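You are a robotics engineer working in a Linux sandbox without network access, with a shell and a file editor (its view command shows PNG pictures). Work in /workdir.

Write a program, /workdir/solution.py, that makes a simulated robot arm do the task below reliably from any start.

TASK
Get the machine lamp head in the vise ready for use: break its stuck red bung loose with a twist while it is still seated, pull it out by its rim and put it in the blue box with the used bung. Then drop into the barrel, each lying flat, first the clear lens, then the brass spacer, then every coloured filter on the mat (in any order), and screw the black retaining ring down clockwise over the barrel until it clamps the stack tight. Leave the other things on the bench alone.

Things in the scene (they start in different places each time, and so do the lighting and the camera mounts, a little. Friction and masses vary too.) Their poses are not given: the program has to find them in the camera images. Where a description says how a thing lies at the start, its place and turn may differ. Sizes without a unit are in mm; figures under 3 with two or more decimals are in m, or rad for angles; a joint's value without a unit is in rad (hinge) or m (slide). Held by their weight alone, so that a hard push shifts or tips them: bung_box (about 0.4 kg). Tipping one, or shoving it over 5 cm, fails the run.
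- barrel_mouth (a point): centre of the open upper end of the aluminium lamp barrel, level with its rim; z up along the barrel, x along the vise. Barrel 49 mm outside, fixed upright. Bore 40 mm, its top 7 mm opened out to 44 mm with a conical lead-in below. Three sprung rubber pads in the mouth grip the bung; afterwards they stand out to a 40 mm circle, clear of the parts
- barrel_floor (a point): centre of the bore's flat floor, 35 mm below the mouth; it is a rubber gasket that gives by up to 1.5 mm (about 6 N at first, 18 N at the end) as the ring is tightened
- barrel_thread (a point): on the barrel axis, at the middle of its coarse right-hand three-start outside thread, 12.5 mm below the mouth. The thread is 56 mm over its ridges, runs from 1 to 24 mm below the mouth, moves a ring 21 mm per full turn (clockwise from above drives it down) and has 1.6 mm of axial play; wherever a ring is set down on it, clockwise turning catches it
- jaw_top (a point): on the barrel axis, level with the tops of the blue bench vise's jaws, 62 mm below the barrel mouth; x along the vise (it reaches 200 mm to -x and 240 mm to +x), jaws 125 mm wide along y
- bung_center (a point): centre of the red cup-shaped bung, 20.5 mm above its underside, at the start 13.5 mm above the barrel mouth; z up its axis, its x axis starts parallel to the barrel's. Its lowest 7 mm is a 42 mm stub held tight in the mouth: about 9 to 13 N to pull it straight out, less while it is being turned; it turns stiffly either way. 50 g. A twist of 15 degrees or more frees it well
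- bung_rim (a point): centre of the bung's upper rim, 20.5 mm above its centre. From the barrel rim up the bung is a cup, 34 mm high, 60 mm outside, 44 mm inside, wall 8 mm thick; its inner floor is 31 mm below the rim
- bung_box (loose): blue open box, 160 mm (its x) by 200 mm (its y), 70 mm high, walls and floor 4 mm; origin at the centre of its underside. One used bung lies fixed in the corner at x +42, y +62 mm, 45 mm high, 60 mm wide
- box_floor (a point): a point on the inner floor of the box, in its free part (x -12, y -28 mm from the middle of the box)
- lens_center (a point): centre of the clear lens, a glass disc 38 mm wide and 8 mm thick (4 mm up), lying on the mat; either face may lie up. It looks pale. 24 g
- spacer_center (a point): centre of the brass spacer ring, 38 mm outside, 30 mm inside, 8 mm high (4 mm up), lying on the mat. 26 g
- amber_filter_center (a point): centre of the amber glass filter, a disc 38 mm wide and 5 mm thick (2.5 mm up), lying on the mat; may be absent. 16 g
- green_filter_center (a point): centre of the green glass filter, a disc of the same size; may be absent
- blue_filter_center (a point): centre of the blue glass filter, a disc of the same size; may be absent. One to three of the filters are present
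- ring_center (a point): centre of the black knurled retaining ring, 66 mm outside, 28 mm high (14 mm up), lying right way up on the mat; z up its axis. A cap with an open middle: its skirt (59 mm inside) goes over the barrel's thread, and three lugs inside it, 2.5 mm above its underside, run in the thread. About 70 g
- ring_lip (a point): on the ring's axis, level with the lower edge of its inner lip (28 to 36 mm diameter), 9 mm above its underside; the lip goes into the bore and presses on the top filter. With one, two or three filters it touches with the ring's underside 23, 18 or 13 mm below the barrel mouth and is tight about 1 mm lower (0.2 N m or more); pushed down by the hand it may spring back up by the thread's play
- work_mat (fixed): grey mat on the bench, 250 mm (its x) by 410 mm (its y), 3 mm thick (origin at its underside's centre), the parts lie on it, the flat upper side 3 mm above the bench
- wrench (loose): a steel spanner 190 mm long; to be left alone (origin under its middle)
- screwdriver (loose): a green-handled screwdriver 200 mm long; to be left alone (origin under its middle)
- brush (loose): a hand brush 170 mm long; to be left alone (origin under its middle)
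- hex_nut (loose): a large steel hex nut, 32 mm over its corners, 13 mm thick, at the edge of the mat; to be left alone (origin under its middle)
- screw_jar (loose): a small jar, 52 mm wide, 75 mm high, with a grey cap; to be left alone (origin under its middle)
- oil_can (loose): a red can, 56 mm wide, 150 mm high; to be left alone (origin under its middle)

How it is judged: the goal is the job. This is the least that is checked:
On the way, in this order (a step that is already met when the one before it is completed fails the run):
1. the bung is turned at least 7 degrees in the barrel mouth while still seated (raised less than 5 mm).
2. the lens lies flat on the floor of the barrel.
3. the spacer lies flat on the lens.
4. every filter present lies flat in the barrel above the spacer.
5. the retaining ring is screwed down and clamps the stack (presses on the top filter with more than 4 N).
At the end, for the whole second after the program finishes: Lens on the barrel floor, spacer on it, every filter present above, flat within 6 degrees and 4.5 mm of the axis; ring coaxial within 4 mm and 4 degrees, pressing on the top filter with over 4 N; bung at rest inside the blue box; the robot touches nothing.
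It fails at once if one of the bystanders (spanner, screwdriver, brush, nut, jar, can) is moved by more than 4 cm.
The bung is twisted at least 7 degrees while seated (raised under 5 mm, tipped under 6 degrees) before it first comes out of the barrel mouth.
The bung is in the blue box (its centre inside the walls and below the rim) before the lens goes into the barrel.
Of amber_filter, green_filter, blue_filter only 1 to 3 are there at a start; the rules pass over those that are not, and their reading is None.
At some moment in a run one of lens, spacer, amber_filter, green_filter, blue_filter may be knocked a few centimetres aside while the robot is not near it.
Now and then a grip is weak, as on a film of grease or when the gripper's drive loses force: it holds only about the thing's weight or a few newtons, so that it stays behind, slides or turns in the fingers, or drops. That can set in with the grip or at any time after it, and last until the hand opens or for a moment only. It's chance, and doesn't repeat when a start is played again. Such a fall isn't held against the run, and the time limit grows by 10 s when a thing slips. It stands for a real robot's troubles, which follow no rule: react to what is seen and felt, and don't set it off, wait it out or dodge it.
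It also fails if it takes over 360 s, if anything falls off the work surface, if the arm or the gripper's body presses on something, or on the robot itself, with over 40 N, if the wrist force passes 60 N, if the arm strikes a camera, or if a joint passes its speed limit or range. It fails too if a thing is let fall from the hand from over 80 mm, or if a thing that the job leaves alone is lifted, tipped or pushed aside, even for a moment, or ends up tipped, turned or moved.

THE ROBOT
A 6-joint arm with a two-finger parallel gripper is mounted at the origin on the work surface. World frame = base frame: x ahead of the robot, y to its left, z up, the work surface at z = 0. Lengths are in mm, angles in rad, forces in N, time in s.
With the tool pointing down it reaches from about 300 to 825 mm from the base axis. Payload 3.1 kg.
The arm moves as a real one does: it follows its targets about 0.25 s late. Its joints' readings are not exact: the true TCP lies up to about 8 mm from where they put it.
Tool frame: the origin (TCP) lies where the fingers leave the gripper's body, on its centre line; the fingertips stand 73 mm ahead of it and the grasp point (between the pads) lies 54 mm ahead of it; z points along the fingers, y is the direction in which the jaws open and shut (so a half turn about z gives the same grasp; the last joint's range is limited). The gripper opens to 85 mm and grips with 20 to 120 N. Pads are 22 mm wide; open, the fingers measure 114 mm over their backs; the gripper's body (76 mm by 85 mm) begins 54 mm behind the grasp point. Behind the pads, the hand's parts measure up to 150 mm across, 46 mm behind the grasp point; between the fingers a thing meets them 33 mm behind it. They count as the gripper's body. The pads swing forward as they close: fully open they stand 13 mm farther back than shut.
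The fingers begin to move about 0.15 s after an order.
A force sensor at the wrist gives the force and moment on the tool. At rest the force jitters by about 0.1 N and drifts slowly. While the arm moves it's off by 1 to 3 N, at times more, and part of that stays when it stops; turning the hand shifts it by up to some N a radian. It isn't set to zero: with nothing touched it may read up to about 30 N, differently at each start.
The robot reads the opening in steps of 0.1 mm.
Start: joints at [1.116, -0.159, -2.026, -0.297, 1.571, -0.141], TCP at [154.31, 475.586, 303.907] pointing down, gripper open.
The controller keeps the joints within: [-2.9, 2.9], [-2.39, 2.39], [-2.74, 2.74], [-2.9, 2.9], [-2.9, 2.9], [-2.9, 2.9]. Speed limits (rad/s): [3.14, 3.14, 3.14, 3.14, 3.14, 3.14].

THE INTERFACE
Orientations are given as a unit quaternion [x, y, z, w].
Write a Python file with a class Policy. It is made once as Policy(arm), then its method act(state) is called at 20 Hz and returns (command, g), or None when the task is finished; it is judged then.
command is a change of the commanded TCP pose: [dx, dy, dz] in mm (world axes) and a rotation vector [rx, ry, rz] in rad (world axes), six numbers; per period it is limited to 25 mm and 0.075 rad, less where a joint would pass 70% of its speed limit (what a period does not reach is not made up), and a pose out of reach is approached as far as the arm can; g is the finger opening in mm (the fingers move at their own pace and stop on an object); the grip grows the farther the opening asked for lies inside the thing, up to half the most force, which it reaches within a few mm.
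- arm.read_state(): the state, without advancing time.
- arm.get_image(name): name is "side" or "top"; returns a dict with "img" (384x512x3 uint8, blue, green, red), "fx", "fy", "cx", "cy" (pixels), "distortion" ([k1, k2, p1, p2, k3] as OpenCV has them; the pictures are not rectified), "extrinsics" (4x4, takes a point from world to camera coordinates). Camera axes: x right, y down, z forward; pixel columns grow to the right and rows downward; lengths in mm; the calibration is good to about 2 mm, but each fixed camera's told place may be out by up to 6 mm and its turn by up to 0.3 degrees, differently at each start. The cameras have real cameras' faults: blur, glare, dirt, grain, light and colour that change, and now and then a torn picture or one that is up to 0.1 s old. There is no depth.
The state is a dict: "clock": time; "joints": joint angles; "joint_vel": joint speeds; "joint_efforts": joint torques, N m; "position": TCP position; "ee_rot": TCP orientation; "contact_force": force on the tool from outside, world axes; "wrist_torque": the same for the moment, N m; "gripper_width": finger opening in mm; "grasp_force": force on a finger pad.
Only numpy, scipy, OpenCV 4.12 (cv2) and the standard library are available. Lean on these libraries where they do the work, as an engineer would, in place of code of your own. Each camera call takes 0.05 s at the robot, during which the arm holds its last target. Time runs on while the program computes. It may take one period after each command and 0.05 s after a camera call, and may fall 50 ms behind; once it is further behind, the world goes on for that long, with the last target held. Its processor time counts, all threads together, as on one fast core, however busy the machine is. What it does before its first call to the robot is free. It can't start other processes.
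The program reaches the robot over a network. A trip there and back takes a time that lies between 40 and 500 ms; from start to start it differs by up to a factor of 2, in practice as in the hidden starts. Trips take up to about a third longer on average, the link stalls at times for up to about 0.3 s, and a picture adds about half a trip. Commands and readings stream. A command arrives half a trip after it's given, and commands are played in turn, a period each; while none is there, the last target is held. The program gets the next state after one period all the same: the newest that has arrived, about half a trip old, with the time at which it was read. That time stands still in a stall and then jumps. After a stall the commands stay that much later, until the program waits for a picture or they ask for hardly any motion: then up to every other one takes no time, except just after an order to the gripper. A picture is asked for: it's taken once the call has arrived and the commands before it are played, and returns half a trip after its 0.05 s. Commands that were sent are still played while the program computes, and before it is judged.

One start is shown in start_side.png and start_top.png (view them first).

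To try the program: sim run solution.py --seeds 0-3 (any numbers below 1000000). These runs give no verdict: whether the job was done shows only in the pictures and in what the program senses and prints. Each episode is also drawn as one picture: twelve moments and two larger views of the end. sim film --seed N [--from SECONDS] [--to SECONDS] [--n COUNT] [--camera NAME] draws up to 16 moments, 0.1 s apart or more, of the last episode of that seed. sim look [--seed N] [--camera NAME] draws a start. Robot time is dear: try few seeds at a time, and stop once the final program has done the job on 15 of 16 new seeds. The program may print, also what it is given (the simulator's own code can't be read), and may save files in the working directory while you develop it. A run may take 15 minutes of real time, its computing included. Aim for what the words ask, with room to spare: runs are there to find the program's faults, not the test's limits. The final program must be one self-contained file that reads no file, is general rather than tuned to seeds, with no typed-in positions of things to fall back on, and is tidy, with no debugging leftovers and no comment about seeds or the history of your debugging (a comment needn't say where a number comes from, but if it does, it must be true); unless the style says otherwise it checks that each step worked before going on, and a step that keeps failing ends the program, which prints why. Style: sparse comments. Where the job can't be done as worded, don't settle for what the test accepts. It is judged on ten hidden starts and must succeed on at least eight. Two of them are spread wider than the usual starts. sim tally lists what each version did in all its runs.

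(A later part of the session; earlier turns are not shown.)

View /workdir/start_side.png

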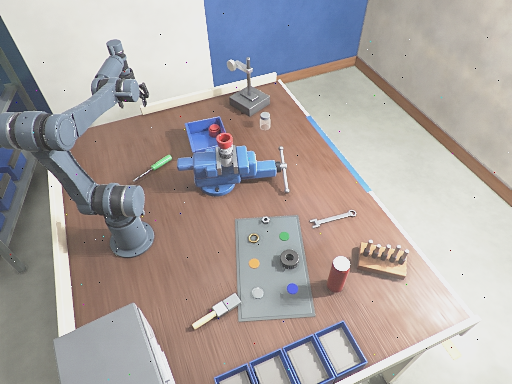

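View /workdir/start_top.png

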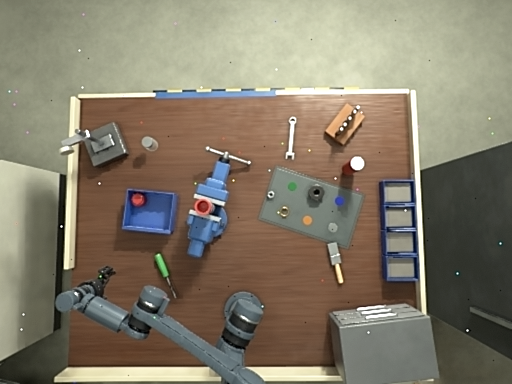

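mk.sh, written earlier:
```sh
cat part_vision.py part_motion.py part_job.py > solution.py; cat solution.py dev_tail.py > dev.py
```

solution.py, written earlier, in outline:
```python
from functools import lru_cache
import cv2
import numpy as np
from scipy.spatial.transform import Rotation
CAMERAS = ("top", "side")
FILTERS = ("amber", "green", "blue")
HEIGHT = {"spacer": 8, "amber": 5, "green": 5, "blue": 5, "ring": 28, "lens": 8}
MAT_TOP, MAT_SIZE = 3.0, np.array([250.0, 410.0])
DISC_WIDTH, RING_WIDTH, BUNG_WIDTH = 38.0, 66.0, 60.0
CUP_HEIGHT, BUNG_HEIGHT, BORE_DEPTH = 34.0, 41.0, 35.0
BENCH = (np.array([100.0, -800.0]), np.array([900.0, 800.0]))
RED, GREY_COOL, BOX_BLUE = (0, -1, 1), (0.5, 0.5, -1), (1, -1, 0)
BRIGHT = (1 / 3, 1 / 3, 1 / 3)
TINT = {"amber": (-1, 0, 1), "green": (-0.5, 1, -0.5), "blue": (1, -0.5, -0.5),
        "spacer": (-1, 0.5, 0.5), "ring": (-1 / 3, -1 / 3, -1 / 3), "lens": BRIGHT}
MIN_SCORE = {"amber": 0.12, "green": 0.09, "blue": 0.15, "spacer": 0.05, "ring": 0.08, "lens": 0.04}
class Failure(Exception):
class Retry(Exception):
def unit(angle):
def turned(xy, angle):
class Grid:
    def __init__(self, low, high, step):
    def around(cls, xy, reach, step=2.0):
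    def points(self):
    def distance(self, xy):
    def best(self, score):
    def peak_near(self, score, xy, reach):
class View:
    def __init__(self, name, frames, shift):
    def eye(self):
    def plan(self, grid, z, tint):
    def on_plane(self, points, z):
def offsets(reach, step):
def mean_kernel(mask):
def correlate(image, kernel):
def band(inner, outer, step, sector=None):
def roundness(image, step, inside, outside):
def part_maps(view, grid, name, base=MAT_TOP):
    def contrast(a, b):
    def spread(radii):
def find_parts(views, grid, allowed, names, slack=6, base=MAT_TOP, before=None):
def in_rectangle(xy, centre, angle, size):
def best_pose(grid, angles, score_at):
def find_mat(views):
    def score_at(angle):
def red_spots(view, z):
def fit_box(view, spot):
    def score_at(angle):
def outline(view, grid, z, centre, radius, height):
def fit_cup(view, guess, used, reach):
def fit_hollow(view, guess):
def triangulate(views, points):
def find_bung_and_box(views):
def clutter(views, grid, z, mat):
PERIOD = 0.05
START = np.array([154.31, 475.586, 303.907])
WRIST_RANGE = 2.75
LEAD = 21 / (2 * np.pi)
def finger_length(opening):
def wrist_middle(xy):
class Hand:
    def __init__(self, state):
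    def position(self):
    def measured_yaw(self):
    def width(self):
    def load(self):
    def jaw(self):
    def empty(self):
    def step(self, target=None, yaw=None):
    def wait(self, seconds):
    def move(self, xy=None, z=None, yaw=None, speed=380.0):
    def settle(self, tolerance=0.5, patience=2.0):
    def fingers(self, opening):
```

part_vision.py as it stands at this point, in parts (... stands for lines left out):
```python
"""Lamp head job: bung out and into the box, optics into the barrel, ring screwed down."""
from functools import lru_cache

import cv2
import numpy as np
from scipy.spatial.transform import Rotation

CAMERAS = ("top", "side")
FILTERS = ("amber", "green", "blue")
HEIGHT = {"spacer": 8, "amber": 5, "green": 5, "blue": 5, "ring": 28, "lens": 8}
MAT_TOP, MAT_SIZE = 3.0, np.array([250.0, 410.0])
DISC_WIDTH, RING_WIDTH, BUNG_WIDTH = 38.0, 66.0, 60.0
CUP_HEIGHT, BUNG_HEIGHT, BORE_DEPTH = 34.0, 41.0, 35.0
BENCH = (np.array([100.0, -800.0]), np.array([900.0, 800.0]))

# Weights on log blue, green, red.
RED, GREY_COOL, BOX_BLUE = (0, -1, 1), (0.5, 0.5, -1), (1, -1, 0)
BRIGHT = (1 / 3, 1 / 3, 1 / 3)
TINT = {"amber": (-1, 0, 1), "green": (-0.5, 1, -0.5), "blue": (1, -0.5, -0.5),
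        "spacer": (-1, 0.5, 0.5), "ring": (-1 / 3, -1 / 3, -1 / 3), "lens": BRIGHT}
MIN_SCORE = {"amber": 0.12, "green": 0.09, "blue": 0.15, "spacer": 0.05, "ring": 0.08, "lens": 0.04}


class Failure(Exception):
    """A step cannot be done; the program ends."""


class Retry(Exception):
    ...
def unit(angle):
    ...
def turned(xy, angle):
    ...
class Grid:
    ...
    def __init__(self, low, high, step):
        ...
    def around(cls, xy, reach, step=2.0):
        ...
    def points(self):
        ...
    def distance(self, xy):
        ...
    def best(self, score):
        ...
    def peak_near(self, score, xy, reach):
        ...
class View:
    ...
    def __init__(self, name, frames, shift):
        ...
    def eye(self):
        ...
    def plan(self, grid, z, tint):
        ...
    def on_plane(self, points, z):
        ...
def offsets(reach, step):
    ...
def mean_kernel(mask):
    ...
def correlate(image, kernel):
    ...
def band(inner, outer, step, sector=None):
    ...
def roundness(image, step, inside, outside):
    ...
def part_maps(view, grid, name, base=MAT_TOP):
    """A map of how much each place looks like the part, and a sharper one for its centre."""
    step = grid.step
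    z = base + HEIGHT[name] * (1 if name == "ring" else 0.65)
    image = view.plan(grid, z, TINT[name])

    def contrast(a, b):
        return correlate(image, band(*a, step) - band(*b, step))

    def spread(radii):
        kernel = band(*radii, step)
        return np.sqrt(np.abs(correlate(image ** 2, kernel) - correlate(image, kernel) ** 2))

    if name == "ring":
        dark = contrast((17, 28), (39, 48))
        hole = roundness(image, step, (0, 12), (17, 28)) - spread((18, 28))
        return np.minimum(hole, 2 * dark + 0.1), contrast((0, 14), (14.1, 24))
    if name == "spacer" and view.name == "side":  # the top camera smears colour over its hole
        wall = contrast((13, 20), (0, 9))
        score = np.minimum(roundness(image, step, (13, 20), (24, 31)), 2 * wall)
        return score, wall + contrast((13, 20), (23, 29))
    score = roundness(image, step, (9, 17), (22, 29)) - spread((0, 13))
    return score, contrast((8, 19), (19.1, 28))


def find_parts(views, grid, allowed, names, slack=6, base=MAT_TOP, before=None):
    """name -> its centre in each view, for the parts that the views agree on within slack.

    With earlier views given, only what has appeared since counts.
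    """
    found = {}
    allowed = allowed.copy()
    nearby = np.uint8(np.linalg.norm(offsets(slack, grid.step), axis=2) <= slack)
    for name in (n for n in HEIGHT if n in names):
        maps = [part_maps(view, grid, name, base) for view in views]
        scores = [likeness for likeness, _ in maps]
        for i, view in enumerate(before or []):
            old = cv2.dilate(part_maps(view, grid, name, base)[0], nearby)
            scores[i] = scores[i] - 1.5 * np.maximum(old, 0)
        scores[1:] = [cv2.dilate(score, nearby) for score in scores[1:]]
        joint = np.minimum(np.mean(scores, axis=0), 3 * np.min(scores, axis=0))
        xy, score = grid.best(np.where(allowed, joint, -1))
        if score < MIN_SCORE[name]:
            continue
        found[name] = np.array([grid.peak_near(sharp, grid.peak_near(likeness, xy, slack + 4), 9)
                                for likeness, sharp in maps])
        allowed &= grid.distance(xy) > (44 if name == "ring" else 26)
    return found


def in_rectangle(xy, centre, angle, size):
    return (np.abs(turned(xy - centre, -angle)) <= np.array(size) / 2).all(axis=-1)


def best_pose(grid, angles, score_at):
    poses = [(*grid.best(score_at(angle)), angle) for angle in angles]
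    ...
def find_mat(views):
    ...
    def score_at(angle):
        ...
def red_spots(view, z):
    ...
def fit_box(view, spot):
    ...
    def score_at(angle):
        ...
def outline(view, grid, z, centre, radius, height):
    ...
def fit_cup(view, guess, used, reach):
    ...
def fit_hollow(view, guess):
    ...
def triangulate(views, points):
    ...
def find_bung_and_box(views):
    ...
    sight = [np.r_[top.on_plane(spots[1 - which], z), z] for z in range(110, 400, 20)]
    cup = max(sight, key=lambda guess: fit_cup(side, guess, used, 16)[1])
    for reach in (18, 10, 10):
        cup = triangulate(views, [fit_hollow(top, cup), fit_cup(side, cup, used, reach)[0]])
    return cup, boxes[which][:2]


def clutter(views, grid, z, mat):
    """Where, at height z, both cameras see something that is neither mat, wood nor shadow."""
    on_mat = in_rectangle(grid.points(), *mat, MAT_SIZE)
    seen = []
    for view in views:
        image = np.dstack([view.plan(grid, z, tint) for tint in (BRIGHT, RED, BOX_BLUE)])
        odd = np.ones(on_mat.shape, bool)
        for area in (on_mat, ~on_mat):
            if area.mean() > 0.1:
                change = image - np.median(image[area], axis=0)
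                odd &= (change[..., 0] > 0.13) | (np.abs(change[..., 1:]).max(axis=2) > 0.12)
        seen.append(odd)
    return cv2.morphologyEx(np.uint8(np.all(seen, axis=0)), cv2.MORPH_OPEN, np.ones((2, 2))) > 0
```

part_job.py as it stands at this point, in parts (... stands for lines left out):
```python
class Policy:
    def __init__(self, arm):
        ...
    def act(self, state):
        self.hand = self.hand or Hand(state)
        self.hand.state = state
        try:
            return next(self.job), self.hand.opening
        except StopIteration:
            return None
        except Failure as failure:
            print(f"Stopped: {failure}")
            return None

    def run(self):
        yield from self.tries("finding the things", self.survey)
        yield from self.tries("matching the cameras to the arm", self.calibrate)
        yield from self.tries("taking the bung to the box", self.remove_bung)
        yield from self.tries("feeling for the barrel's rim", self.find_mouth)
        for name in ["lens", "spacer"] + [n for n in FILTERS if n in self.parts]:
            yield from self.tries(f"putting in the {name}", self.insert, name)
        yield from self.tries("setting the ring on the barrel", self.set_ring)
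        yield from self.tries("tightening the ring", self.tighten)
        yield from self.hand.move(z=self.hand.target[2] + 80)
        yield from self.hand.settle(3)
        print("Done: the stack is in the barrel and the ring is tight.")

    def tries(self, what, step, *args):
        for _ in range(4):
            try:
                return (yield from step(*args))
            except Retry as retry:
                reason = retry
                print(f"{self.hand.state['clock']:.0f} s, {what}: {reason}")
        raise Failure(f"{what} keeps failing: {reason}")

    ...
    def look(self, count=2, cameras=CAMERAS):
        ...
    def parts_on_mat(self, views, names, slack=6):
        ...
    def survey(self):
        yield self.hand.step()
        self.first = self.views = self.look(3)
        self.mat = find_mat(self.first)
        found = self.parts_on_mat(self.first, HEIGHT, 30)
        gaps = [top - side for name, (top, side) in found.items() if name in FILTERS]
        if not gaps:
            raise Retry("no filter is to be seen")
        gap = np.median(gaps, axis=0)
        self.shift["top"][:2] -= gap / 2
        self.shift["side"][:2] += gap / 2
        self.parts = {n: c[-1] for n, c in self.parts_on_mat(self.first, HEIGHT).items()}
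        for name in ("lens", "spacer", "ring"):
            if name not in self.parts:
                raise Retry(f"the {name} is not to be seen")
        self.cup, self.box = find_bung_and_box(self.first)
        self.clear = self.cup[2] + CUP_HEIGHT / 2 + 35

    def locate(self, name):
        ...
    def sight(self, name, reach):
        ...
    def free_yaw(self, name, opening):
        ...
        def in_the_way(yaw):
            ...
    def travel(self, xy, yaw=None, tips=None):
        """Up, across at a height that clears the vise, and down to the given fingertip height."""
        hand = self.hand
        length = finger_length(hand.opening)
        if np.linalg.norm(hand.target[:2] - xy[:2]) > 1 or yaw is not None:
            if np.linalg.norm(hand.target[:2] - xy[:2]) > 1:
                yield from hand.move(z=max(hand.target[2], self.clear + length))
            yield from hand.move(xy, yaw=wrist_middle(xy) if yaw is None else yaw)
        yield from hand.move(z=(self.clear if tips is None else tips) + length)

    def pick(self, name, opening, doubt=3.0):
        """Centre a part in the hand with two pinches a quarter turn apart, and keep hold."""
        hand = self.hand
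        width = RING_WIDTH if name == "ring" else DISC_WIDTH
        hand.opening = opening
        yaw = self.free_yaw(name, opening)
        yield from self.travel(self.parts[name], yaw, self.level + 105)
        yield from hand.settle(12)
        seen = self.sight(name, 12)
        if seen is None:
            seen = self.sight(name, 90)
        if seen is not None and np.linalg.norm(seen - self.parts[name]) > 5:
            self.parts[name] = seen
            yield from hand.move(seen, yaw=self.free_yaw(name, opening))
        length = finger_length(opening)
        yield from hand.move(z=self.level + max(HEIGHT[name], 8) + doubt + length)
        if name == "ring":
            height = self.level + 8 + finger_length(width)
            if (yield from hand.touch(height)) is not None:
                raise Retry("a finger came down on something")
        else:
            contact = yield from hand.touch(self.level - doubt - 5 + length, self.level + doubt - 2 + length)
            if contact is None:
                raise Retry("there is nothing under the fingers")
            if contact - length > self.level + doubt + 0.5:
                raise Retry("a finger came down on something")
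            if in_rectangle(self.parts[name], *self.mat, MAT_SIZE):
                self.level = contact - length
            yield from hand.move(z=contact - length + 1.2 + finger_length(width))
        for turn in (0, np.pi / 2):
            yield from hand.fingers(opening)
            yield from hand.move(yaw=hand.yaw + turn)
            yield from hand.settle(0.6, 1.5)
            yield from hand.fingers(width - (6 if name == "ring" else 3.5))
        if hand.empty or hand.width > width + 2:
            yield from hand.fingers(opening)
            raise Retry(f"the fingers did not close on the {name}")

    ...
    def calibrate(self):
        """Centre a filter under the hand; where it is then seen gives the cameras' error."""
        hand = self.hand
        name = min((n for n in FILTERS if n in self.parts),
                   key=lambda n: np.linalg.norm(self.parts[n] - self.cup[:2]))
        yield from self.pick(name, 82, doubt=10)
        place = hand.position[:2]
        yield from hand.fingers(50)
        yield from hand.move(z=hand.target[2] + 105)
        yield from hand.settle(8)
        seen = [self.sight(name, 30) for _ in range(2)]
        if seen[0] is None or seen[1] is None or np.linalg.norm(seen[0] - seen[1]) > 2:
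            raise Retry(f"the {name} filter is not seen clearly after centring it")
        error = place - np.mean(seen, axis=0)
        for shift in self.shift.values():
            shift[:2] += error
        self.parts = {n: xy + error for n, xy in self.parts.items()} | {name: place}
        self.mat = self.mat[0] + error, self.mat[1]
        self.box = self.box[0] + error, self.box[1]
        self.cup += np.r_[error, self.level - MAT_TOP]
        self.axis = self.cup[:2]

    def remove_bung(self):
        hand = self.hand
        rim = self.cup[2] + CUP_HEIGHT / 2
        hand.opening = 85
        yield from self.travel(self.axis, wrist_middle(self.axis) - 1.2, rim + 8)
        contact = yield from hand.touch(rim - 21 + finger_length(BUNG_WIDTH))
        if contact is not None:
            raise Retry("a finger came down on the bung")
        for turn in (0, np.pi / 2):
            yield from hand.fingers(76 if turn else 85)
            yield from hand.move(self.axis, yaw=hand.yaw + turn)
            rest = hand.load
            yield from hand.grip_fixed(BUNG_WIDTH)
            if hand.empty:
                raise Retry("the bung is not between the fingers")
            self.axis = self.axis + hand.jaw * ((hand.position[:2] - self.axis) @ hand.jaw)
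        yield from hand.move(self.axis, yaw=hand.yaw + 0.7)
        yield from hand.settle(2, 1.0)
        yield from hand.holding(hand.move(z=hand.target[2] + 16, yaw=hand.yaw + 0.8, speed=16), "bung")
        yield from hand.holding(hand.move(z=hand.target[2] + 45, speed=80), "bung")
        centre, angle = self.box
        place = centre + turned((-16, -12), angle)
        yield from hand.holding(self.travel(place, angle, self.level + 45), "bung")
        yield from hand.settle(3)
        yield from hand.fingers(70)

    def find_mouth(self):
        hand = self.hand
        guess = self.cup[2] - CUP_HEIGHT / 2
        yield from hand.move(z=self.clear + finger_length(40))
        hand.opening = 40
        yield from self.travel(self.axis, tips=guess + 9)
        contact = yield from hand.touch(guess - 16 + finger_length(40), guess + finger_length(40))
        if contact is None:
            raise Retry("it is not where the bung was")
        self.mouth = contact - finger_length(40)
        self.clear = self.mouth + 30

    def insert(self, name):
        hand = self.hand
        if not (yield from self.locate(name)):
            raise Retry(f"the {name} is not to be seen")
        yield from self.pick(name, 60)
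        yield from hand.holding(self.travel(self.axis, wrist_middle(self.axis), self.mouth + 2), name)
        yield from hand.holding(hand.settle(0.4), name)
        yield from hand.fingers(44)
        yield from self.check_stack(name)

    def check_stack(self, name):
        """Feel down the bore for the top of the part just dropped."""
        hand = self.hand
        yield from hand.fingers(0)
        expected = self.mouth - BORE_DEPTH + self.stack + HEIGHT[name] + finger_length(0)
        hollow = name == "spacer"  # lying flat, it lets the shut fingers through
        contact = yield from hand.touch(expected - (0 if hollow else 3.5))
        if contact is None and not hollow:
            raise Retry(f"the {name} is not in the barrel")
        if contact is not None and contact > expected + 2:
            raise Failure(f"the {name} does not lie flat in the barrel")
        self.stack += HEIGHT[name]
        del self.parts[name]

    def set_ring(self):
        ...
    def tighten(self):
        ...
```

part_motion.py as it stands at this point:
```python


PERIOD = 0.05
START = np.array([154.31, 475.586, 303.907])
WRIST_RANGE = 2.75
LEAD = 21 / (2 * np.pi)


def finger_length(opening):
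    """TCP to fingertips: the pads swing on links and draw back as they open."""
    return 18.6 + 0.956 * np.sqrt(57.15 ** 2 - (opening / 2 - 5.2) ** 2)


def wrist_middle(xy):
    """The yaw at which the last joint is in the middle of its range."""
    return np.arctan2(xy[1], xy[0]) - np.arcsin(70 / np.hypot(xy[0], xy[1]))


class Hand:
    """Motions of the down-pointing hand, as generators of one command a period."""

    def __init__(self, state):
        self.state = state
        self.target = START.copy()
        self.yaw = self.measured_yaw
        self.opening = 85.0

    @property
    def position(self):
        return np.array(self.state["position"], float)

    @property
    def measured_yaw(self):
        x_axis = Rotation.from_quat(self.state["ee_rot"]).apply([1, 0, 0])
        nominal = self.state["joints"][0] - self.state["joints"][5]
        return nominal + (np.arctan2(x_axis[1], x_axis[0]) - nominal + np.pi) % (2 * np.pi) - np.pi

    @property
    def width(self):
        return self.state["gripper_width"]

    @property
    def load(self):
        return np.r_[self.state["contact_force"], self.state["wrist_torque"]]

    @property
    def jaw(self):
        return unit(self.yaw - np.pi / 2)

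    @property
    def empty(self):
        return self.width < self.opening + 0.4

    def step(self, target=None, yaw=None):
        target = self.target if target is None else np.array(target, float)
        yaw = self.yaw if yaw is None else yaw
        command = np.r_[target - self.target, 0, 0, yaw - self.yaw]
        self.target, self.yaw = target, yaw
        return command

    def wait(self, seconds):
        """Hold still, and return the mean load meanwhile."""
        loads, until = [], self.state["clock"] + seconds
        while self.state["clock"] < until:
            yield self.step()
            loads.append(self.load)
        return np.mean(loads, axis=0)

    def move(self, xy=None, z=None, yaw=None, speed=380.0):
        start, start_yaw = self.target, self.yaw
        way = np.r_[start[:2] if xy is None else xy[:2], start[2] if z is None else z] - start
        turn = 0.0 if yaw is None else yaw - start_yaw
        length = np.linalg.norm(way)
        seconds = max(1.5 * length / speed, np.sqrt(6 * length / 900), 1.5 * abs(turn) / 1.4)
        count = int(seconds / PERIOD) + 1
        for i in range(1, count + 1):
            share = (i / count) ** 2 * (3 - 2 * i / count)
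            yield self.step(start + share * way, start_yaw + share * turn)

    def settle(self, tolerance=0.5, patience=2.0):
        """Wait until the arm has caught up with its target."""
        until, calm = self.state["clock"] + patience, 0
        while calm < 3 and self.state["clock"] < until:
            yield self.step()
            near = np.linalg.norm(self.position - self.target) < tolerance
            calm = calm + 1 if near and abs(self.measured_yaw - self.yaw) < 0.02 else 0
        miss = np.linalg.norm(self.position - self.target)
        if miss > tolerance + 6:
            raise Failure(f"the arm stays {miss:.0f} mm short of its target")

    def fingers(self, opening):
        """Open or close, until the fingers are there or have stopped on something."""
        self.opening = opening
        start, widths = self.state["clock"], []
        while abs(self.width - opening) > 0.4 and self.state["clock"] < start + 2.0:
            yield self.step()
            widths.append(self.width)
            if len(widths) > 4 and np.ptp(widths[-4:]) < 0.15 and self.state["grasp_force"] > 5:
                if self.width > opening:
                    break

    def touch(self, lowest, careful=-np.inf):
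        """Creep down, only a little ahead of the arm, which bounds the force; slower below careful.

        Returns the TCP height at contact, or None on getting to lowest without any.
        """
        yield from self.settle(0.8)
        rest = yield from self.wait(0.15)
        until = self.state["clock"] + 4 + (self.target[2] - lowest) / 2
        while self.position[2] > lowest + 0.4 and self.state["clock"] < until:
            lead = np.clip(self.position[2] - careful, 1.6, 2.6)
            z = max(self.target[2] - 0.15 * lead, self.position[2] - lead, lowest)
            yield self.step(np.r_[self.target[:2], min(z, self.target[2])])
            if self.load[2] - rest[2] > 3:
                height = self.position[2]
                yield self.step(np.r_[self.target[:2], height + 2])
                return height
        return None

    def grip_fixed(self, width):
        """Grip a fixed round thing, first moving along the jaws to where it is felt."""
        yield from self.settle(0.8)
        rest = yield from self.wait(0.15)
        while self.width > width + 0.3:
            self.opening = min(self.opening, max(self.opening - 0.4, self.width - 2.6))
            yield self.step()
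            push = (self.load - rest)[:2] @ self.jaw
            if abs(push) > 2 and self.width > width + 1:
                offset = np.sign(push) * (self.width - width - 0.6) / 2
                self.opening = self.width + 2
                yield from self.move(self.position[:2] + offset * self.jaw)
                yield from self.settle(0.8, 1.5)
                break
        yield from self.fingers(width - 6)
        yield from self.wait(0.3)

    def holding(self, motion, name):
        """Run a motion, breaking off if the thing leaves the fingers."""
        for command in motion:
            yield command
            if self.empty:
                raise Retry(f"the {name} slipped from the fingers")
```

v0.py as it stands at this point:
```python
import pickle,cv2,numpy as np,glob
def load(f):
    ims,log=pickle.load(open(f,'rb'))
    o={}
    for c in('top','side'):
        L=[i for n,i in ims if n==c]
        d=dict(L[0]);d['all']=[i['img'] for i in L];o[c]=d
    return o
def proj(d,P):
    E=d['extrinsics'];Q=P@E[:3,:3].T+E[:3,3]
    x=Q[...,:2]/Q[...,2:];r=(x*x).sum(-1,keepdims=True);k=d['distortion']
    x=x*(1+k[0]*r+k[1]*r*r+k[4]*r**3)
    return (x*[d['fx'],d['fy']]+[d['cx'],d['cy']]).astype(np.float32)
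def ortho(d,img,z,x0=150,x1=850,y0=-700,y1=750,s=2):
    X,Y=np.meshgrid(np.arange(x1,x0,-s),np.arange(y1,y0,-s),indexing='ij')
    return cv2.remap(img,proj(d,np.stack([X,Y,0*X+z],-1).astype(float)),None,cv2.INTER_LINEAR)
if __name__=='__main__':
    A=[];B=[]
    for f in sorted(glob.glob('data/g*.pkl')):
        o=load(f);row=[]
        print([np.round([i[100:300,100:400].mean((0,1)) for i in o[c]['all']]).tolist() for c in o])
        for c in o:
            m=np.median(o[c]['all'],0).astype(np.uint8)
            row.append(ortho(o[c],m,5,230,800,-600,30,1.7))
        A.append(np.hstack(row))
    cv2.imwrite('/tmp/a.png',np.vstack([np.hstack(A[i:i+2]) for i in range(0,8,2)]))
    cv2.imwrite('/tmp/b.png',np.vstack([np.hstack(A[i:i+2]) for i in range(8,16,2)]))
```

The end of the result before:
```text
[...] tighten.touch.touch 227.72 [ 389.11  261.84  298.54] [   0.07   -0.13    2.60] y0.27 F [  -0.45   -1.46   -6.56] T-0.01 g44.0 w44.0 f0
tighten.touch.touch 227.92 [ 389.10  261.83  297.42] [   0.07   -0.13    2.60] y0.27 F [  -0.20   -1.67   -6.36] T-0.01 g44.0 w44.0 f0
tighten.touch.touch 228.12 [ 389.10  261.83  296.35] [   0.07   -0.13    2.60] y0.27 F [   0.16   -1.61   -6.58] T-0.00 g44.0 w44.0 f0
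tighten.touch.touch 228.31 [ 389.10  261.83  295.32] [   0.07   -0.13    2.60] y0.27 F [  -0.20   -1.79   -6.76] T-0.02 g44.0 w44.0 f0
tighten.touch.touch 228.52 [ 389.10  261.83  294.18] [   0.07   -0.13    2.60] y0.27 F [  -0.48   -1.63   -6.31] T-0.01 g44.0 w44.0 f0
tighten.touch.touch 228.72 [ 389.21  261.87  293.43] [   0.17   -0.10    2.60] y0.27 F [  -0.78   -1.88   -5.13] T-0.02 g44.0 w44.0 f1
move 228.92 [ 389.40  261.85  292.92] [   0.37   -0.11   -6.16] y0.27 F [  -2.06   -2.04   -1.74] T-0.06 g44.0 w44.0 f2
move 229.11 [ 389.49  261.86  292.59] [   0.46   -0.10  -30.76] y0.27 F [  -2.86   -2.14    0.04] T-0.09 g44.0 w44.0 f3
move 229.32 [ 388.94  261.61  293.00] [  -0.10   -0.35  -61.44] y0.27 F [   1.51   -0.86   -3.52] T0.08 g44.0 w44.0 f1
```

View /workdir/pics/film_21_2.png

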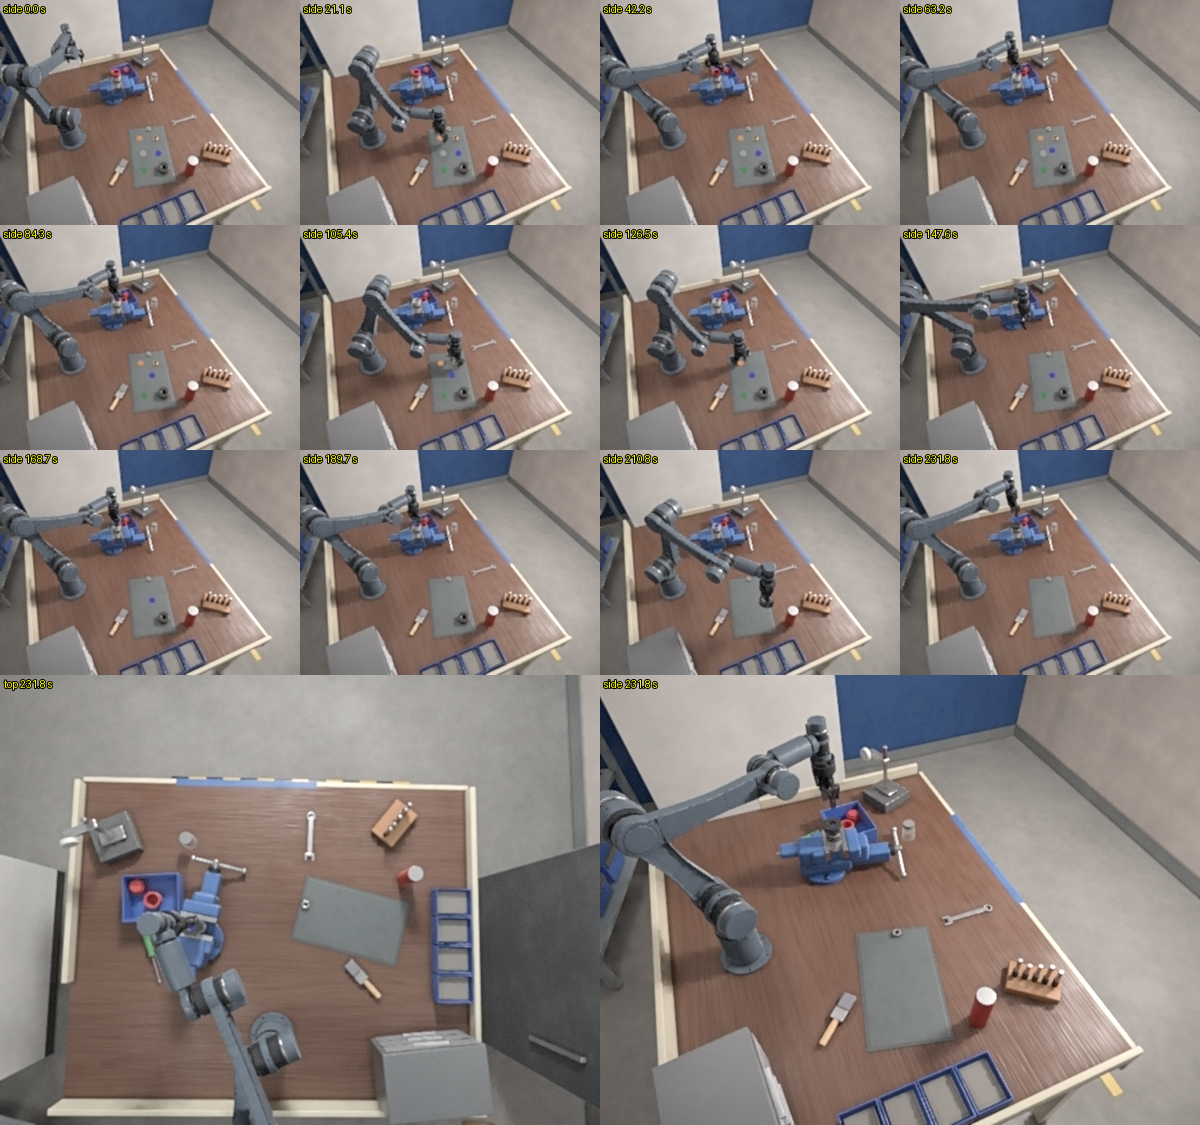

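```bash
cd /workdir; python3 - <<'E'
s=open('part_vision.py').read()
s=s.replace('''        dark = contrast((17, 28), (39, 48))
        hole = roundness(image, step, (0, 12), (17, 28)) - spread((18, 28))
        return np.minimum(hole, 2 * dark + 0.1), contrast((0, 14), (14.1, 24))
''','''        hole = roundness(image, step, (0, 12), (17, 28)) - spread((18, 28))
        return hole, contrast((0, 14), (14.1, 24))
''')
s=s.replace('"spacer": (-1, 0.5, 0.5)','"spacer": (-1, 0.8, 0.2)').replace('"ring": 0.08','"ring": 0.12')
a=s.index('def find_parts');b=s.index('def in_rectangle')
s=s[:a]+'''def match_part(views, grid, allowed, name, slack, base=MAT_TOP, before=()):
    """The best place that the views agree on within slack: its score and its centre in each.

    With earlier views given, only what has appeared since counts.
    """
    nearby = np.uint8(np.linalg.norm(offsets(slack, grid.step), axis=2) <= slack)
    maps = [part_maps(view, grid, name, base) for view in views]
    scores = [likeness for likeness, _ in maps]
    for i, view in enumerate(before):
        old = cv2.dilate(part_maps(view, grid, name, base)[0], nearby)
        scores[i] = scores[i] - 1.5 * np.maximum(old, 0)
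    scores[1:] = [cv2.dilate(score, nearby) for score in scores[1:]]
    joint = np.minimum(np.mean(scores, axis=0), 3 * np.min(scores, axis=0))
    xy, score = grid.best(np.where(allowed, joint, -1))
    centres = [grid.peak_near(sharp, grid.peak_near(likeness, xy, slack + 4), 9)
               for likeness, sharp in maps]
    return score / MIN_SCORE[name], centres


def find_parts(views, grid, allowed, names, slack=6):
    """name -> its centre in each view, for those of the parts that are to be seen."""
    found = {}
    for name in (n for n in HEIGHT if n in names):
        score, centres = match_part(views, grid, allowed, name, slack)
        if score > 1:
            found[name] = centres
            allowed = allowed & (grid.distance(centres[-1]) > (44 if name == "ring" else 26))
    return found


def find_fallen(views, before, name, axis):
    """A dropped part's centre and the height of what it lies on, or None."""
    bench, vise = Grid(*BENCH, 3.0), Grid.around(axis, 250, 3.0)
    searches = [(2, bench, [0]), (2, vise, range(30, 170, 12)), (1, bench, [0])]
    for cameras, grid, bases in searches:
        allowed = (grid.distance(np.zeros(2)) > 280) & (grid.distance(axis) > 45)
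        matches = [(*match_part(views[:cameras], grid, allowed, name, 7, base, before[:cameras]), base)
                   for base in bases]
        score, centres, base = max(matches, key=lambda match: match[0])
        if score > (1 if cameras == 2 else 1.5):
            return np.mean(centres, axis=0), base
    return None


'''+s[b:]
a=s.index('def clutter')
s=s[:a]+'''def find_fallen_bung(views, before):
    """Centre of the red thing that has appeared since, or None."""
    def new_red(i, grid, z):
        change = views[i].plan(grid, z, RED) - before[i].plan(grid, z, RED)
        return correlate(change, band(0, 24, grid.step) - band(40, 48, grid.step)) * (change > 0.1)

    grid = Grid(*BENCH, 4.0)
    xy, score = grid.best(new_red(0, grid, 22))
    if score < 0.12:
        return None
    sight = [np.r_[views[0].on_plane(np.r_[xy, 22], z), z] for z in range(22, 250, 6)]
    scores = [new_red(1, Grid.around(point, 48, 4.0), point[2])[12, 12] for point in sight]
    return sight[np.argmax(scores) if max(scores) > 0.12 else 0]


'''+s[a:]
open('part_vision.py','w').write(s)
E
cat > part_job.py <<'E'


def width_of(name):
    return RING_WIDTH if name == "ring" else DISC_WIDTH


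class Policy:
    def __init__(self, arm):
        self.arm = arm
        self.hand = None
        self.job = self.run()
        self.shift = {name: np.zeros(3) for name in CAMERAS}
        self.level = MAT_TOP  # this, cup, axis, mouth and clear are as the arm reads them
        self.stack = 0.0
        self.bung_yaw = -0.9
        self.bung_pulled = False

    def act(self, state):
        self.hand = self.hand or Hand(state)
        self.hand.state = state
        try:
            return next(self.job), self.hand.opening
        except StopIteration:
            return None
        except Failure as failure:
            print(f"Stopped: {failure}")
            return None

    def run(self):
        yield from self.tries("finding the things", self.survey)
        yield from self.tries("matching the cameras to the arm", self.calibrate)
        yield from self.tries("taking the bung to the box", self.remove_bung)
        yield from self.tries("feeling for the barrel's rim", self.find_mouth)
        for name in ["lens", "spacer"] + [n for n in FILTERS if n in self.parts]:
            yield from self.tries(f"putting in the {name}", self.insert, name)
        yield from self.tries("setting the ring on the barrel", self.set_ring)
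        yield from self.tries("tightening the ring", self.tighten)
        yield from self.hand.move(z=self.hand.target[2] + 80)
        yield from self.hand.settle(3)
        print("Done: the stack is in the barrel and the ring is tight.")

    def tries(self, what, step, *args):
        for _ in range(5):
            try:
                return (yield from step(*args))
            except Retry as retry:
                reason = retry
                print(f"{self.hand.state['clock']:.0f} s, {what}: {reason}")
        raise Failure(f"{what} keeps failing: {reason}")

    # Seeing

    def look(self, count=2, cameras=CAMERAS):
        frames = [[self.arm.get_image(name) for name in cameras] for _ in range(count)]
        return [View(name, pictures, self.shift[name])
                for name, pictures in zip(cameras, zip(*frames))]

    def look_from_afar(self):
        yield from self.travel(START)
        yield from self.hand.settle(3)
        self.views = self.look(3)

    def parts_on_mat(self, names, slack=6):
        grid = Grid.around(self.mat[0], 245)
        inner = in_rectangle(grid.points(), *self.mat, MAT_SIZE - 40)
        return find_parts(self.views, grid, inner, names, slack)

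    def update_parts(self, names):
        found = self.parts_on_mat(names)
        self.parts.update({name: side for name, (_, side) in found.items()})
        return found

    def survey(self):
        yield self.hand.step()
        self.first = self.views = self.look(3)
        self.mat = find_mat(self.views)
        found = self.parts_on_mat(["spacer", *FILTERS], 30)
        gaps = [top - side for name, (top, side) in found.items() if name in FILTERS]
        if not gaps:
            raise Retry("no filter is to be seen")
        gap = np.median(gaps, axis=0)
        self.shift["top"][:2] -= gap / 2
        self.shift["side"][:2] += gap / 2
        self.parts = {}
        self.update_parts(HEIGHT)
        for name in ("lens", "spacer", "ring"):
            if name not in self.parts:
                raise Retry(f"the {name} is not to be seen")
        self.cup, self.box = find_bung_and_box(self.views)
        self.axis = self.cup[:2].copy()
        self.clear = self.cup[2] + CUP_HEIGHT / 2 + 40

    def locate(self, name):
        """Find a part anew; returns the height of what it lies on, or None."""
        yield from self.travel(self.axis)
        yield from self.hand.settle(10)
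        self.views = self.look()
        if name in self.update_parts(self.parts):
            return MAT_TOP
        yield from self.look_from_afar()
        if name in self.update_parts(self.parts):
            return MAT_TOP
        fallen = find_fallen(self.views, self.first, name, self.axis)
        if fallen is None:
            return None
        self.parts[name], base = fallen
        return MAT_TOP if in_rectangle(self.parts[name], *self.mat, MAT_SIZE) and not base else base

    def sight(self, name, reach):
        """A part's place on the mat in the side view, which sees under the hand, or None."""
        grid = Grid.around(self.parts[name], reach + 50)
        allowed = grid.distance(self.parts[name]) < reach
        allowed &= in_rectangle(grid.points(), *self.mat, MAT_SIZE - 20)
        for other, place in self.parts.items():
            if other != name:
                allowed &= grid.distance(place) > width_of(other) / 2 + 8
        found = find_parts(self.look(1, ["side"]), grid, allowed, [name])
        return found[name][0] if found else None

    def obstacles(self, grid, name, base):
        """Masks of what stands at the fingertips' height and at the hand's, but for the part."""
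        low, high = (clutter(self.views, grid, base + z, self.mat) for z in (6, 100))
        for other, place in self.parts.items():
            low |= grid.distance(place) < width_of(other) / 2
        return low & (grid.distance(self.parts[name]) > width_of(name) / 2 + 7), high

    def plan_grip(self, name, opening, base):
        """The yaw to come down at, and whether the fingers have room for a quarter turn."""
        xy = self.parts[name]
        grid = Grid.around(xy, 150)
        low, high = (grid.points()[mask] for mask in self.obstacles(grid, name, base))

        def hits(yaw, margin):
            return (in_rectangle(low, xy, yaw, (22 + margin, opening + 20 + margin)).sum()
                    + in_rectangle(high, xy, yaw, (76 + margin, 140 + margin)).sum())

        yaws = wrist_middle(xy) + np.radians(np.arange(-135, 136, 15))
        costs = [sum(hits(yaw, margin) for margin in (0, 8, 16, 24)) for yaw in yaws]
        first = min(range(13), key=lambda i: sum(costs[i:i + 7]) + 0.1 * abs(i - 6))
        if max(hits(yaw, 2) for yaw in yaws[first:first + 7]) < 4:
            return yaws[first], True
        return yaws[min(range(3, 16), key=lambda i: sum(costs[i - 1:i + 2]) + costs[i])], False

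    def free_spot(self, name):
        grid = Grid.around(self.mat[0], 260)
        taken = np.any(self.obstacles(grid, name, MAT_TOP), axis=0)
        taken |= ~in_rectangle(grid.points(), *self.mat, MAT_SIZE)
        return grid.best(cv2.distanceTransform(np.uint8(~taken), cv2.DIST_L2, 5))[0]

    # Handling

    def travel(self, xy, yaw=None, tips=None):
        """Up, across at a height that clears the vise, and down to the given fingertip height."""
        hand = self.hand
        length = finger_length(hand.opening)
        far = np.linalg.norm(hand.target[:2] - xy[:2]) > 1
        if far or yaw is not None:
            yield from hand.move(z=max(hand.target[2], self.clear + length))
            yield from hand.move(xy, yaw=wrist_middle(xy) if yaw is None else yaw)
        yield from hand.move(z=(self.clear if tips is None else tips) + length)

    def reach_for(self, name, opening, base, doubt):
        """Bring the open fingers down round a part; returns the height of what it lies on."""
        hand = self.hand
        level, length = self.level + base - MAT_TOP, finger_length(opening)
        yield from hand.move(z=level + max(HEIGHT[name], 8) + doubt + length)
        if name == "ring":
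            if (yield from hand.touch(level + RING_GRIP + finger_length(RING_WIDTH))) is not None:
                raise Retry("a finger came down on something")
            return level
        contact = yield from hand.touch(level - doubt - 5 + length, level + doubt - 2 + length)
        if contact is None:
            raise Retry("there is nothing under the fingers")
        if contact - length > level + doubt + 0.5:
            raise Retry("a finger came down on something")
        yield from hand.move(z=contact - length + DISC_GRIP + finger_length(DISC_WIDTH))
        if base == MAT_TOP:
            self.level = contact - length
        return contact - length

    def pinch(self, name):
        hand = self.hand
        yield from hand.settle(0.6, 1.5)
        yield from hand.fingers(width_of(name) - (6 if name == "ring" else 3.5))

    def pick(self, name, opening, base=MAT_TOP, doubt=3.0):
        """Centre a part in the hand with two pinches a quarter turn apart, and keep hold."""
        hand = self.hand
        hand.opening = opening
        yaw, roomy = self.plan_grip(name, opening, base)
        yield from self.travel(self.parts[name], yaw, self.level + base + 100)
        if base == MAT_TOP:
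            yield from hand.settle(12)
            seen = self.sight(name, 12)
            seen = self.sight(name, 90) if seen is None else seen
            if seen is not None and np.linalg.norm(seen - self.parts[name]) > 5:
                self.parts[name] = seen
                yaw, roomy = self.plan_grip(name, opening, base)
                yield from hand.move(seen, yaw=yaw)
        level = yield from self.reach_for(name, opening, base, doubt if base < 20 else 12)
        yield from self.pinch(name)
        if not roomy:
            spot, grip = self.free_spot(name), hand.target[2] - finger_length(hand.opening) - level
            place = self.travel(spot, wrist_middle(spot) - np.pi / 4, self.level + grip + 5)
            yield from hand.holding(place, name)
            yield from hand.settle(1)
            yield from hand.fingers(opening)
            self.parts[name] = spot
            yield from self.reach_for(name, opening, MAT_TOP, doubt)
            yield from self.pinch(name)
        yield from hand.fingers(opening)
        yield from hand.move(yaw=hand.yaw + np.pi / 2)
        yield from self.pinch(name)
        if hand.empty or hand.width > width_of(name) + 2:
            yield from hand.fingers(opening)
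            raise Retry(f"the fingers did not close on the {name}")

    def bring(self, name, opening, yaw, tips):
        """Carry a part to over the barrel; False if it is nowhere, so perhaps there already."""
        hand = self.hand
        base = yield from self.locate(name)
        if base is None:
            yield from self.travel(self.axis, yaw)
            return False
        yield from self.pick(name, opening, base)
        yield from hand.holding(self.travel(self.axis, yaw, tips), name)
        yield from hand.holding(hand.settle(0.4), name)
        return True

    # The job

    def calibrate(self):
        """Centre a filter under the hand; where it is then seen gives the cameras' error."""
        hand = self.hand
        if hand.target[2] < self.clear and hand.opening != 85:
            yield from self.look_from_afar()
            self.update_parts(self.parts)
        name = min((n for n in FILTERS if n in self.parts),
                   key=lambda n: np.linalg.norm(self.parts[n] - self.axis))
        yield from self.pick(name, 82, doubt=10)
        place = hand.position[:2]
        yield from hand.fingers(50)
        yield from hand.move(z=hand.target[2] + 105)
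        yield from hand.settle(8)
        seen = [self.sight(name, 30) for _ in range(3)]
        seen = [xy for xy in seen if xy is not None]
        if len(seen) < 2:
            raise Retry(f"the {name} filter is not seen after centring it")
        error = place - np.median(seen, axis=0)
        for shift in self.shift.values():
            shift[:2] += error
        self.parts = {n: xy + error for n, xy in self.parts.items()} | {name: place}
        self.mat = self.mat[0] + error, self.mat[1]
        self.box = self.box[0] + error, self.box[1]
        self.cup += np.r_[error, self.level - MAT_TOP]
        self.axis += error

    def remove_bung(self):
        hand = self.hand
        centre, angle = self.box
        yield from hand.fingers(85)
        fallen = None
        if self.bung_pulled:
            yield from self.look_from_afar()
            fallen = find_fallen_bung(self.views, self.first)
        if fallen is None or np.linalg.norm(fallen - self.cup) < 25:
            yield from self.free_bung()
        elif fallen[2] < 60 and in_rectangle(fallen[:2], centre, angle, (140, 180)):
            return
        else:
            yield from self.pick_fallen_bung(fallen)
        place = centre + turned((-16, -12), angle)
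        yaw = wrist_middle(place) + (angle - wrist_middle(place) + np.pi / 2) % np.pi - np.pi / 2
        yield from hand.holding(self.travel(place, yaw, self.level + 45), "bung")
        yield from hand.holding(hand.settle(3), "bung")
        yield from hand.fingers(70)

    def free_bung(self):
        """Grip the bung's rim two ways, which finds the barrel's axis; twist, then pull."""
        hand = self.hand
        rim = self.cup[2] + CUP_HEIGHT / 2
        yield from self.travel(self.axis, wrist_middle(self.axis) + self.bung_yaw, rim + 8)
        if (yield from hand.touch(rim - 21 + finger_length(BUNG_WIDTH))) is not None:
            self.bung_yaw = -3.4 - self.bung_yaw
            raise Retry("a finger came down on the bung")
        rest = yield from hand.wait(0.15)
        for turn in (0, np.pi / 2):
            yield from hand.fingers(80 if turn else 85)
            yield from hand.move(self.axis, yaw=hand.yaw + turn)
            yield from hand.grip_fixed(BUNG_WIDTH)
            if hand.empty:
                raise Retry("the bung is not between the fingers")
            if not self.bung_pulled:
                self.axis += hand.jaw * ((hand.position[:2] - self.axis) @ hand.jaw)
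        twisted = 0.0
        for command in chain(hand.move(self.axis, yaw=hand.yaw + 0.7), hand.settle(2, 1.0)):
            before = hand.measured_yaw
            yield command
            if rest[5] - hand.load[5] > 0.11:
                twisted += hand.measured_yaw - before
        if twisted < np.radians(20) and not self.bung_pulled:
            raise Retry("the fingers slid round the bung without twisting it")
        self.bung_pulled = True
        pull = hand.move(z=hand.target[2] + 16, yaw=hand.yaw + 0.8, speed=16)
        yield from hand.holding(chain(pull, hand.move(z=hand.target[2] + 60, speed=80)), "bung")

    def pick_fallen_bung(self, centre):
        hand = self.hand
        grid = Grid.around(centre, 150)
        others = grid.points()[clutter(self.views, grid, centre[2], self.mat)
                               & (grid.distance(centre) > 42)]
        yaw = min(wrist_middle(centre) + np.radians(np.arange(-90, 90, 15)),
                  key=lambda a: in_rectangle(others, centre[:2], a, (50, 160)).sum())
        middle = centre[2] + self.level - MAT_TOP
        yield from self.travel(centre, yaw, middle + 45)
        yield from hand.touch(middle - 10 + finger_length(BUNG_WIDTH))
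        yield from hand.fingers(30)
        if hand.empty:
            raise Retry("the fingers missed the fallen bung")

    def find_mouth(self):
        hand = self.hand
        guess = self.cup[2] - CUP_HEIGHT / 2
        yield from hand.move(z=self.clear + finger_length(40))
        hand.opening = 40
        yield from self.travel(self.axis, tips=guess + 8)
        contact = yield from hand.touch(guess - 18 + finger_length(40), guess + finger_length(40))
        if contact is None:
            raise Retry("it is not where the bung was")
        self.mouth = contact - finger_length(40)
        self.clear = self.mouth + 35

    def insert(self, name):
        """Drop a disc into the bore, then feel with the shut fingers that it lies flat."""
        hand = self.hand
        carried = yield from self.bring(name, 60, wrist_middle(self.axis), self.mouth + 2)
        if carried:
            yield from hand.fingers(44)
        yield from hand.fingers(0)
        yield from hand.move(z=min(hand.target[2], self.mouth + 8 + finger_length(0)))
        top = self.mouth - BORE_DEPTH + self.stack + HEIGHT[name] + finger_length(0)
        hollow = name == "spacer"  # lying flat, it lets the fingers through
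        for turn in (1.0, -2.0, None):
            contact = yield from hand.touch(top - (0 if hollow else 3.5))
            if contact is None or contact < top + 2:
                break
            if turn is None:
                raise Failure(f"the {name} will not lie flat in the barrel")
            yield from hand.move(z=contact + 4, yaw=hand.yaw + turn)
        if contact is None and not hollow:
            raise Retry(f"the {name} is not in the barrel" + ("" if carried else " or in sight"))
        self.stack += HEIGHT[name]
        del self.parts[name]

    def set_ring(self):
        hand = self.hand
        yaw = wrist_middle(self.axis) + WRIST_RANGE
        if (yield from self.bring("ring", 85, yaw, self.mouth + RING_GRIP + 12)):
            lowest = self.mouth + RING_GRIP - 13 + finger_length(RING_WIDTH)
            contact = yield from hand.touch(lowest)
            if contact is not None and not hand.empty:
                return
        yield from self.regrip_ring((yield from self.feel_ring()))

    def feel_ring(self, highest=HEIGHT["ring"] + 4):
        """Let go, and feel how far the ring's top stands above the barrel's mouth."""
        hand = self.hand
        yield from hand.fingers(80)
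        yield from hand.move(z=self.mouth + highest + finger_length(44))
        yield from hand.settle(3)
        yield from hand.fingers(44)
        contact = yield from hand.touch(self.mouth + 1 + finger_length(44))
        if contact is None:
            raise Retry("the ring is not on the barrel or in sight")
        return contact - finger_length(44) - self.mouth

    def regrip_ring(self, top):
        hand = self.hand
        yield from hand.move(z=hand.target[2] + 3)
        yield from hand.fingers(85)
        yield from hand.move(yaw=wrist_middle(self.axis) + WRIST_RANGE)
        yield from hand.move(z=self.mouth + top - HEIGHT["ring"] + RING_GRIP + finger_length(RING_WIDTH))
        yield from self.pinch("ring")

    def tighten(self):
        hand = self.hand
        middle = wrist_middle(self.axis)
        depth = BORE_DEPTH - self.stack + RING_LIP + 1
        home = self.mouth - depth + RING_GRIP + finger_length(RING_WIDTH)
        tight = yield from hand.screw(middle - WRIST_RANGE, home)
        if not tight:
            yield from hand.fingers(78)
            yield from hand.move(yaw=middle + WRIST_RANGE)
            yield from self.pinch("ring")
            tight = yield from hand.screw(middle - WRIST_RANGE, home)
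        top = yield from self.feel_ring(HEIGHT["ring"] + (8 - depth if tight else 4))
        proud = top - (HEIGHT["ring"] - depth)
        if not tight or proud > 1.5:
            yield from self.regrip_ring(top)
            raise Retry(f"it stands {proud:.1f} mm high" + ("" if tight else " and is not tight"))
E
python3 - <<'E'
s=open('part_vision.py').read()
s=s.replace("from functools import lru_cache\n","from functools import lru_cache\nfrom itertools import chain\n")
open('part_vision.py','w').write(s)
s=open('part_motion.py').read()
s=s.replace("LEAD = 21 / (2 * np.pi)\n","""PITCH = 21 / (2 * np.pi)  # mm per rad
TIGHT = 0.6  # N m
RING_LIP = 9.0
DISC_GRIP, RING_GRIP = 1.2, 8.0  # fingertips above the part's underside
""")
s=s.replace('''    def holding(''','''    def screw(self, last_yaw, home):
        """Turn clockwise down the thread until last_yaw, or until tight (True), due at home."""
        rest = self.free_load
        tight, spare = False, 1.5
        while self.yaw > last_yaw and spare > 0 and not tight:
            push, torque = (self.load - rest)[[2, 5]]
            near = self.position[2] < home + 2.5 or torque > 0.25
            turn = 0.02 if near else 0.05
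            turn = np.clip(self.yaw - self.measured_yaw + 13 * turn, 0, turn)
            z = max(self.target[2] - PITCH * turn, self.position[2] - (1 if near else 3), home - 2)
            spare -= turn * (self.position[2] < home - 1)
            yield self.step(np.r_[self.target[:2], z], self.yaw - turn)
            tight = torque - 0.03 * max(push, 0) > TIGHT  # pressing on it adds friction
        yield self.step(np.r_[self.target[:2], self.position[2]])
        yield from self.wait(0.7)
        return tight

    def holding(''')
s=s.replace('''        rest = yield from self.wait(0.15)
        until =''','''        rest = self.free_load = yield from self.wait(0.15)
        until =''').replace("        self.opening = 85.0\n","        self.opening = 85.0\n        self.free_load = self.load\n")
open('part_motion.py','w').write(s)
E
cat > tv3.py <<'E'
import pickle,glob,time,sys
import solution as S
from solution import *
np.set_printoptions(precision=1,suppress=True,linewidth=200)
for f in sorted(glob.glob('data/g*.pkl')):
    ims,log=pickle.load(open(f,'rb'))
    class A:
        k=0
        def get_image(s,n): s.k+=1; return ims[(s.k-1)%6][1]
    p=Policy(A());p.hand=Hand(log[-1])
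    for _ in p.survey():pass
    g=Grid.around(p.mat[0],245);al=in_rectangle(g.points(),*p.mat,MAT_SIZE-40)
    o=[]
    for n in HEIGHT:
        a=al.copy()
        for m,xy in p.parts.items():
            if list(HEIGHT).index(m)<=list(HEIGHT).index(n): a&=g.distance(xy)>(44 if m=='ring' else 26)
        o.append('%s %.1f/%.1f%s'%(n[:2],match_part(p.views,g,g.distance(p.parts[n])<8,n,6)[0] if n in p.parts else 0,match_part(p.views,g,a,n,6)[0],'' if n not in p.parts or p.plan_grip(n,85 if n=='ring' else 60,3)[1] else ' CROWD'))
    print(f[5:8],' | '.join(o))
E
sh mk.sh; python3 tv3.py
```

```text
g00 sp 3.1/0.1 CROWD | am 0.0/0.2 | gr 0.0/0.1 | bl 4.0/0.2 | ri 6.0/-0.0 | le 3.9/0.7 CROWD
g01 sp 3.0/0.0 | am 0.0/0.2 | gr 3.3/0.0 | bl 0.0/0.0 | ri 6.2/-0.2 CROWD | le 5.0/2.2 CROWD
g02 sp 2.4/0.1 | am 4.5/0.2 | gr 3.7/0.1 CROWD | bl 4.4/0.1 CROWD | ri 8.0/-0.2 | le 6.0/2.8 CROWD
g03 sp 3.4/0.3 | am 4.3/0.2 CROWD | gr 0.0/0.1 | bl 0.0/0.1 | ri 9.3/0.2 | le 5.5/0.7
g04 sp 3.4/0.1 | am 0.0/0.3 | gr 3.4/0.1 | bl 4.2/0.1 CROWD | ri 7.7/0.0 | le 5.2/1.1
g05 sp 3.2/0.1 | am 0.0/0.2 | gr 0.0/0.1 | bl 4.0/0.1 CROWD | ri 7.1/-0.2 CROWD | le 5.0/1.7
g06 sp 3.0/0.2 CROWD | am 3.6/0.3 CROWD | gr 0.0/0.1 | bl 3.7/0.1 CROWD | ri 7.1/0.8 | le 4.3/0.8
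g07 sp 2.4/0.2 | am 4.1/0.2 CROWD | gr 3.5/0.1 CROWD | bl 4.3/0.2 CROWD | ri 10.1/-0.0 CROWD | le 5.1/1.5 CROWD
g08 sp 3.2/0.1 | am 4.4/0.3 | gr 0.0/0.2 | bl 4.2/0.1 CROWD | ri 7.3/-0.1 | le 5.2/1.4
g09 sp 2.7/0.0 | am 0.0/0.3 | gr 0.0/0.0 | bl 3.5/0.1 CROWD | ri 5.7/-0.0 | le 4.0/0.8
g10 sp 3.1/0.1 | am 0.0/0.2 | gr 0.0/0.0 | bl 3.8/0.0 CROWD | ri 6.7/-0.1 CROWD | le 5.1/1.3
g11 sp 2.1/0.0 | am 2.4/0.2 CROWD | gr 0.0/0.1 | bl 0.0/0.1 | ri 3.5/-0.2 | le 3.4/0.3
g12 sp 3.6/0.1 CROWD | am 4.5/0.2 | gr 0.0/0.1 | bl 4.2/0.2 CROWD | ri 7.5/-0.1 CROWD | le 5.4/1.9 CROWD
g13 sp 3.5/0.1 | am 4.4/0.2 | gr 3.3/0.1 CROWD | bl 3.7/0.4 | ri 5.0/-0.1 | le 5.6/1.1 CROWD
g14 sp 3.3/0.1 CROWD | am 4.6/0.2 CROWD | gr 3.4/0.1 | bl 4.2/0.1 | ri 6.0/-0.1 | le 5.0/1.4
g15 sp 3.5/0.2 | am 4.4/0.2 CROWD | gr 3.1/0.2 CROWD | bl 3.3/0.1 CROWD | ri 7.3/-0.2 | le 5.2/2.4
```

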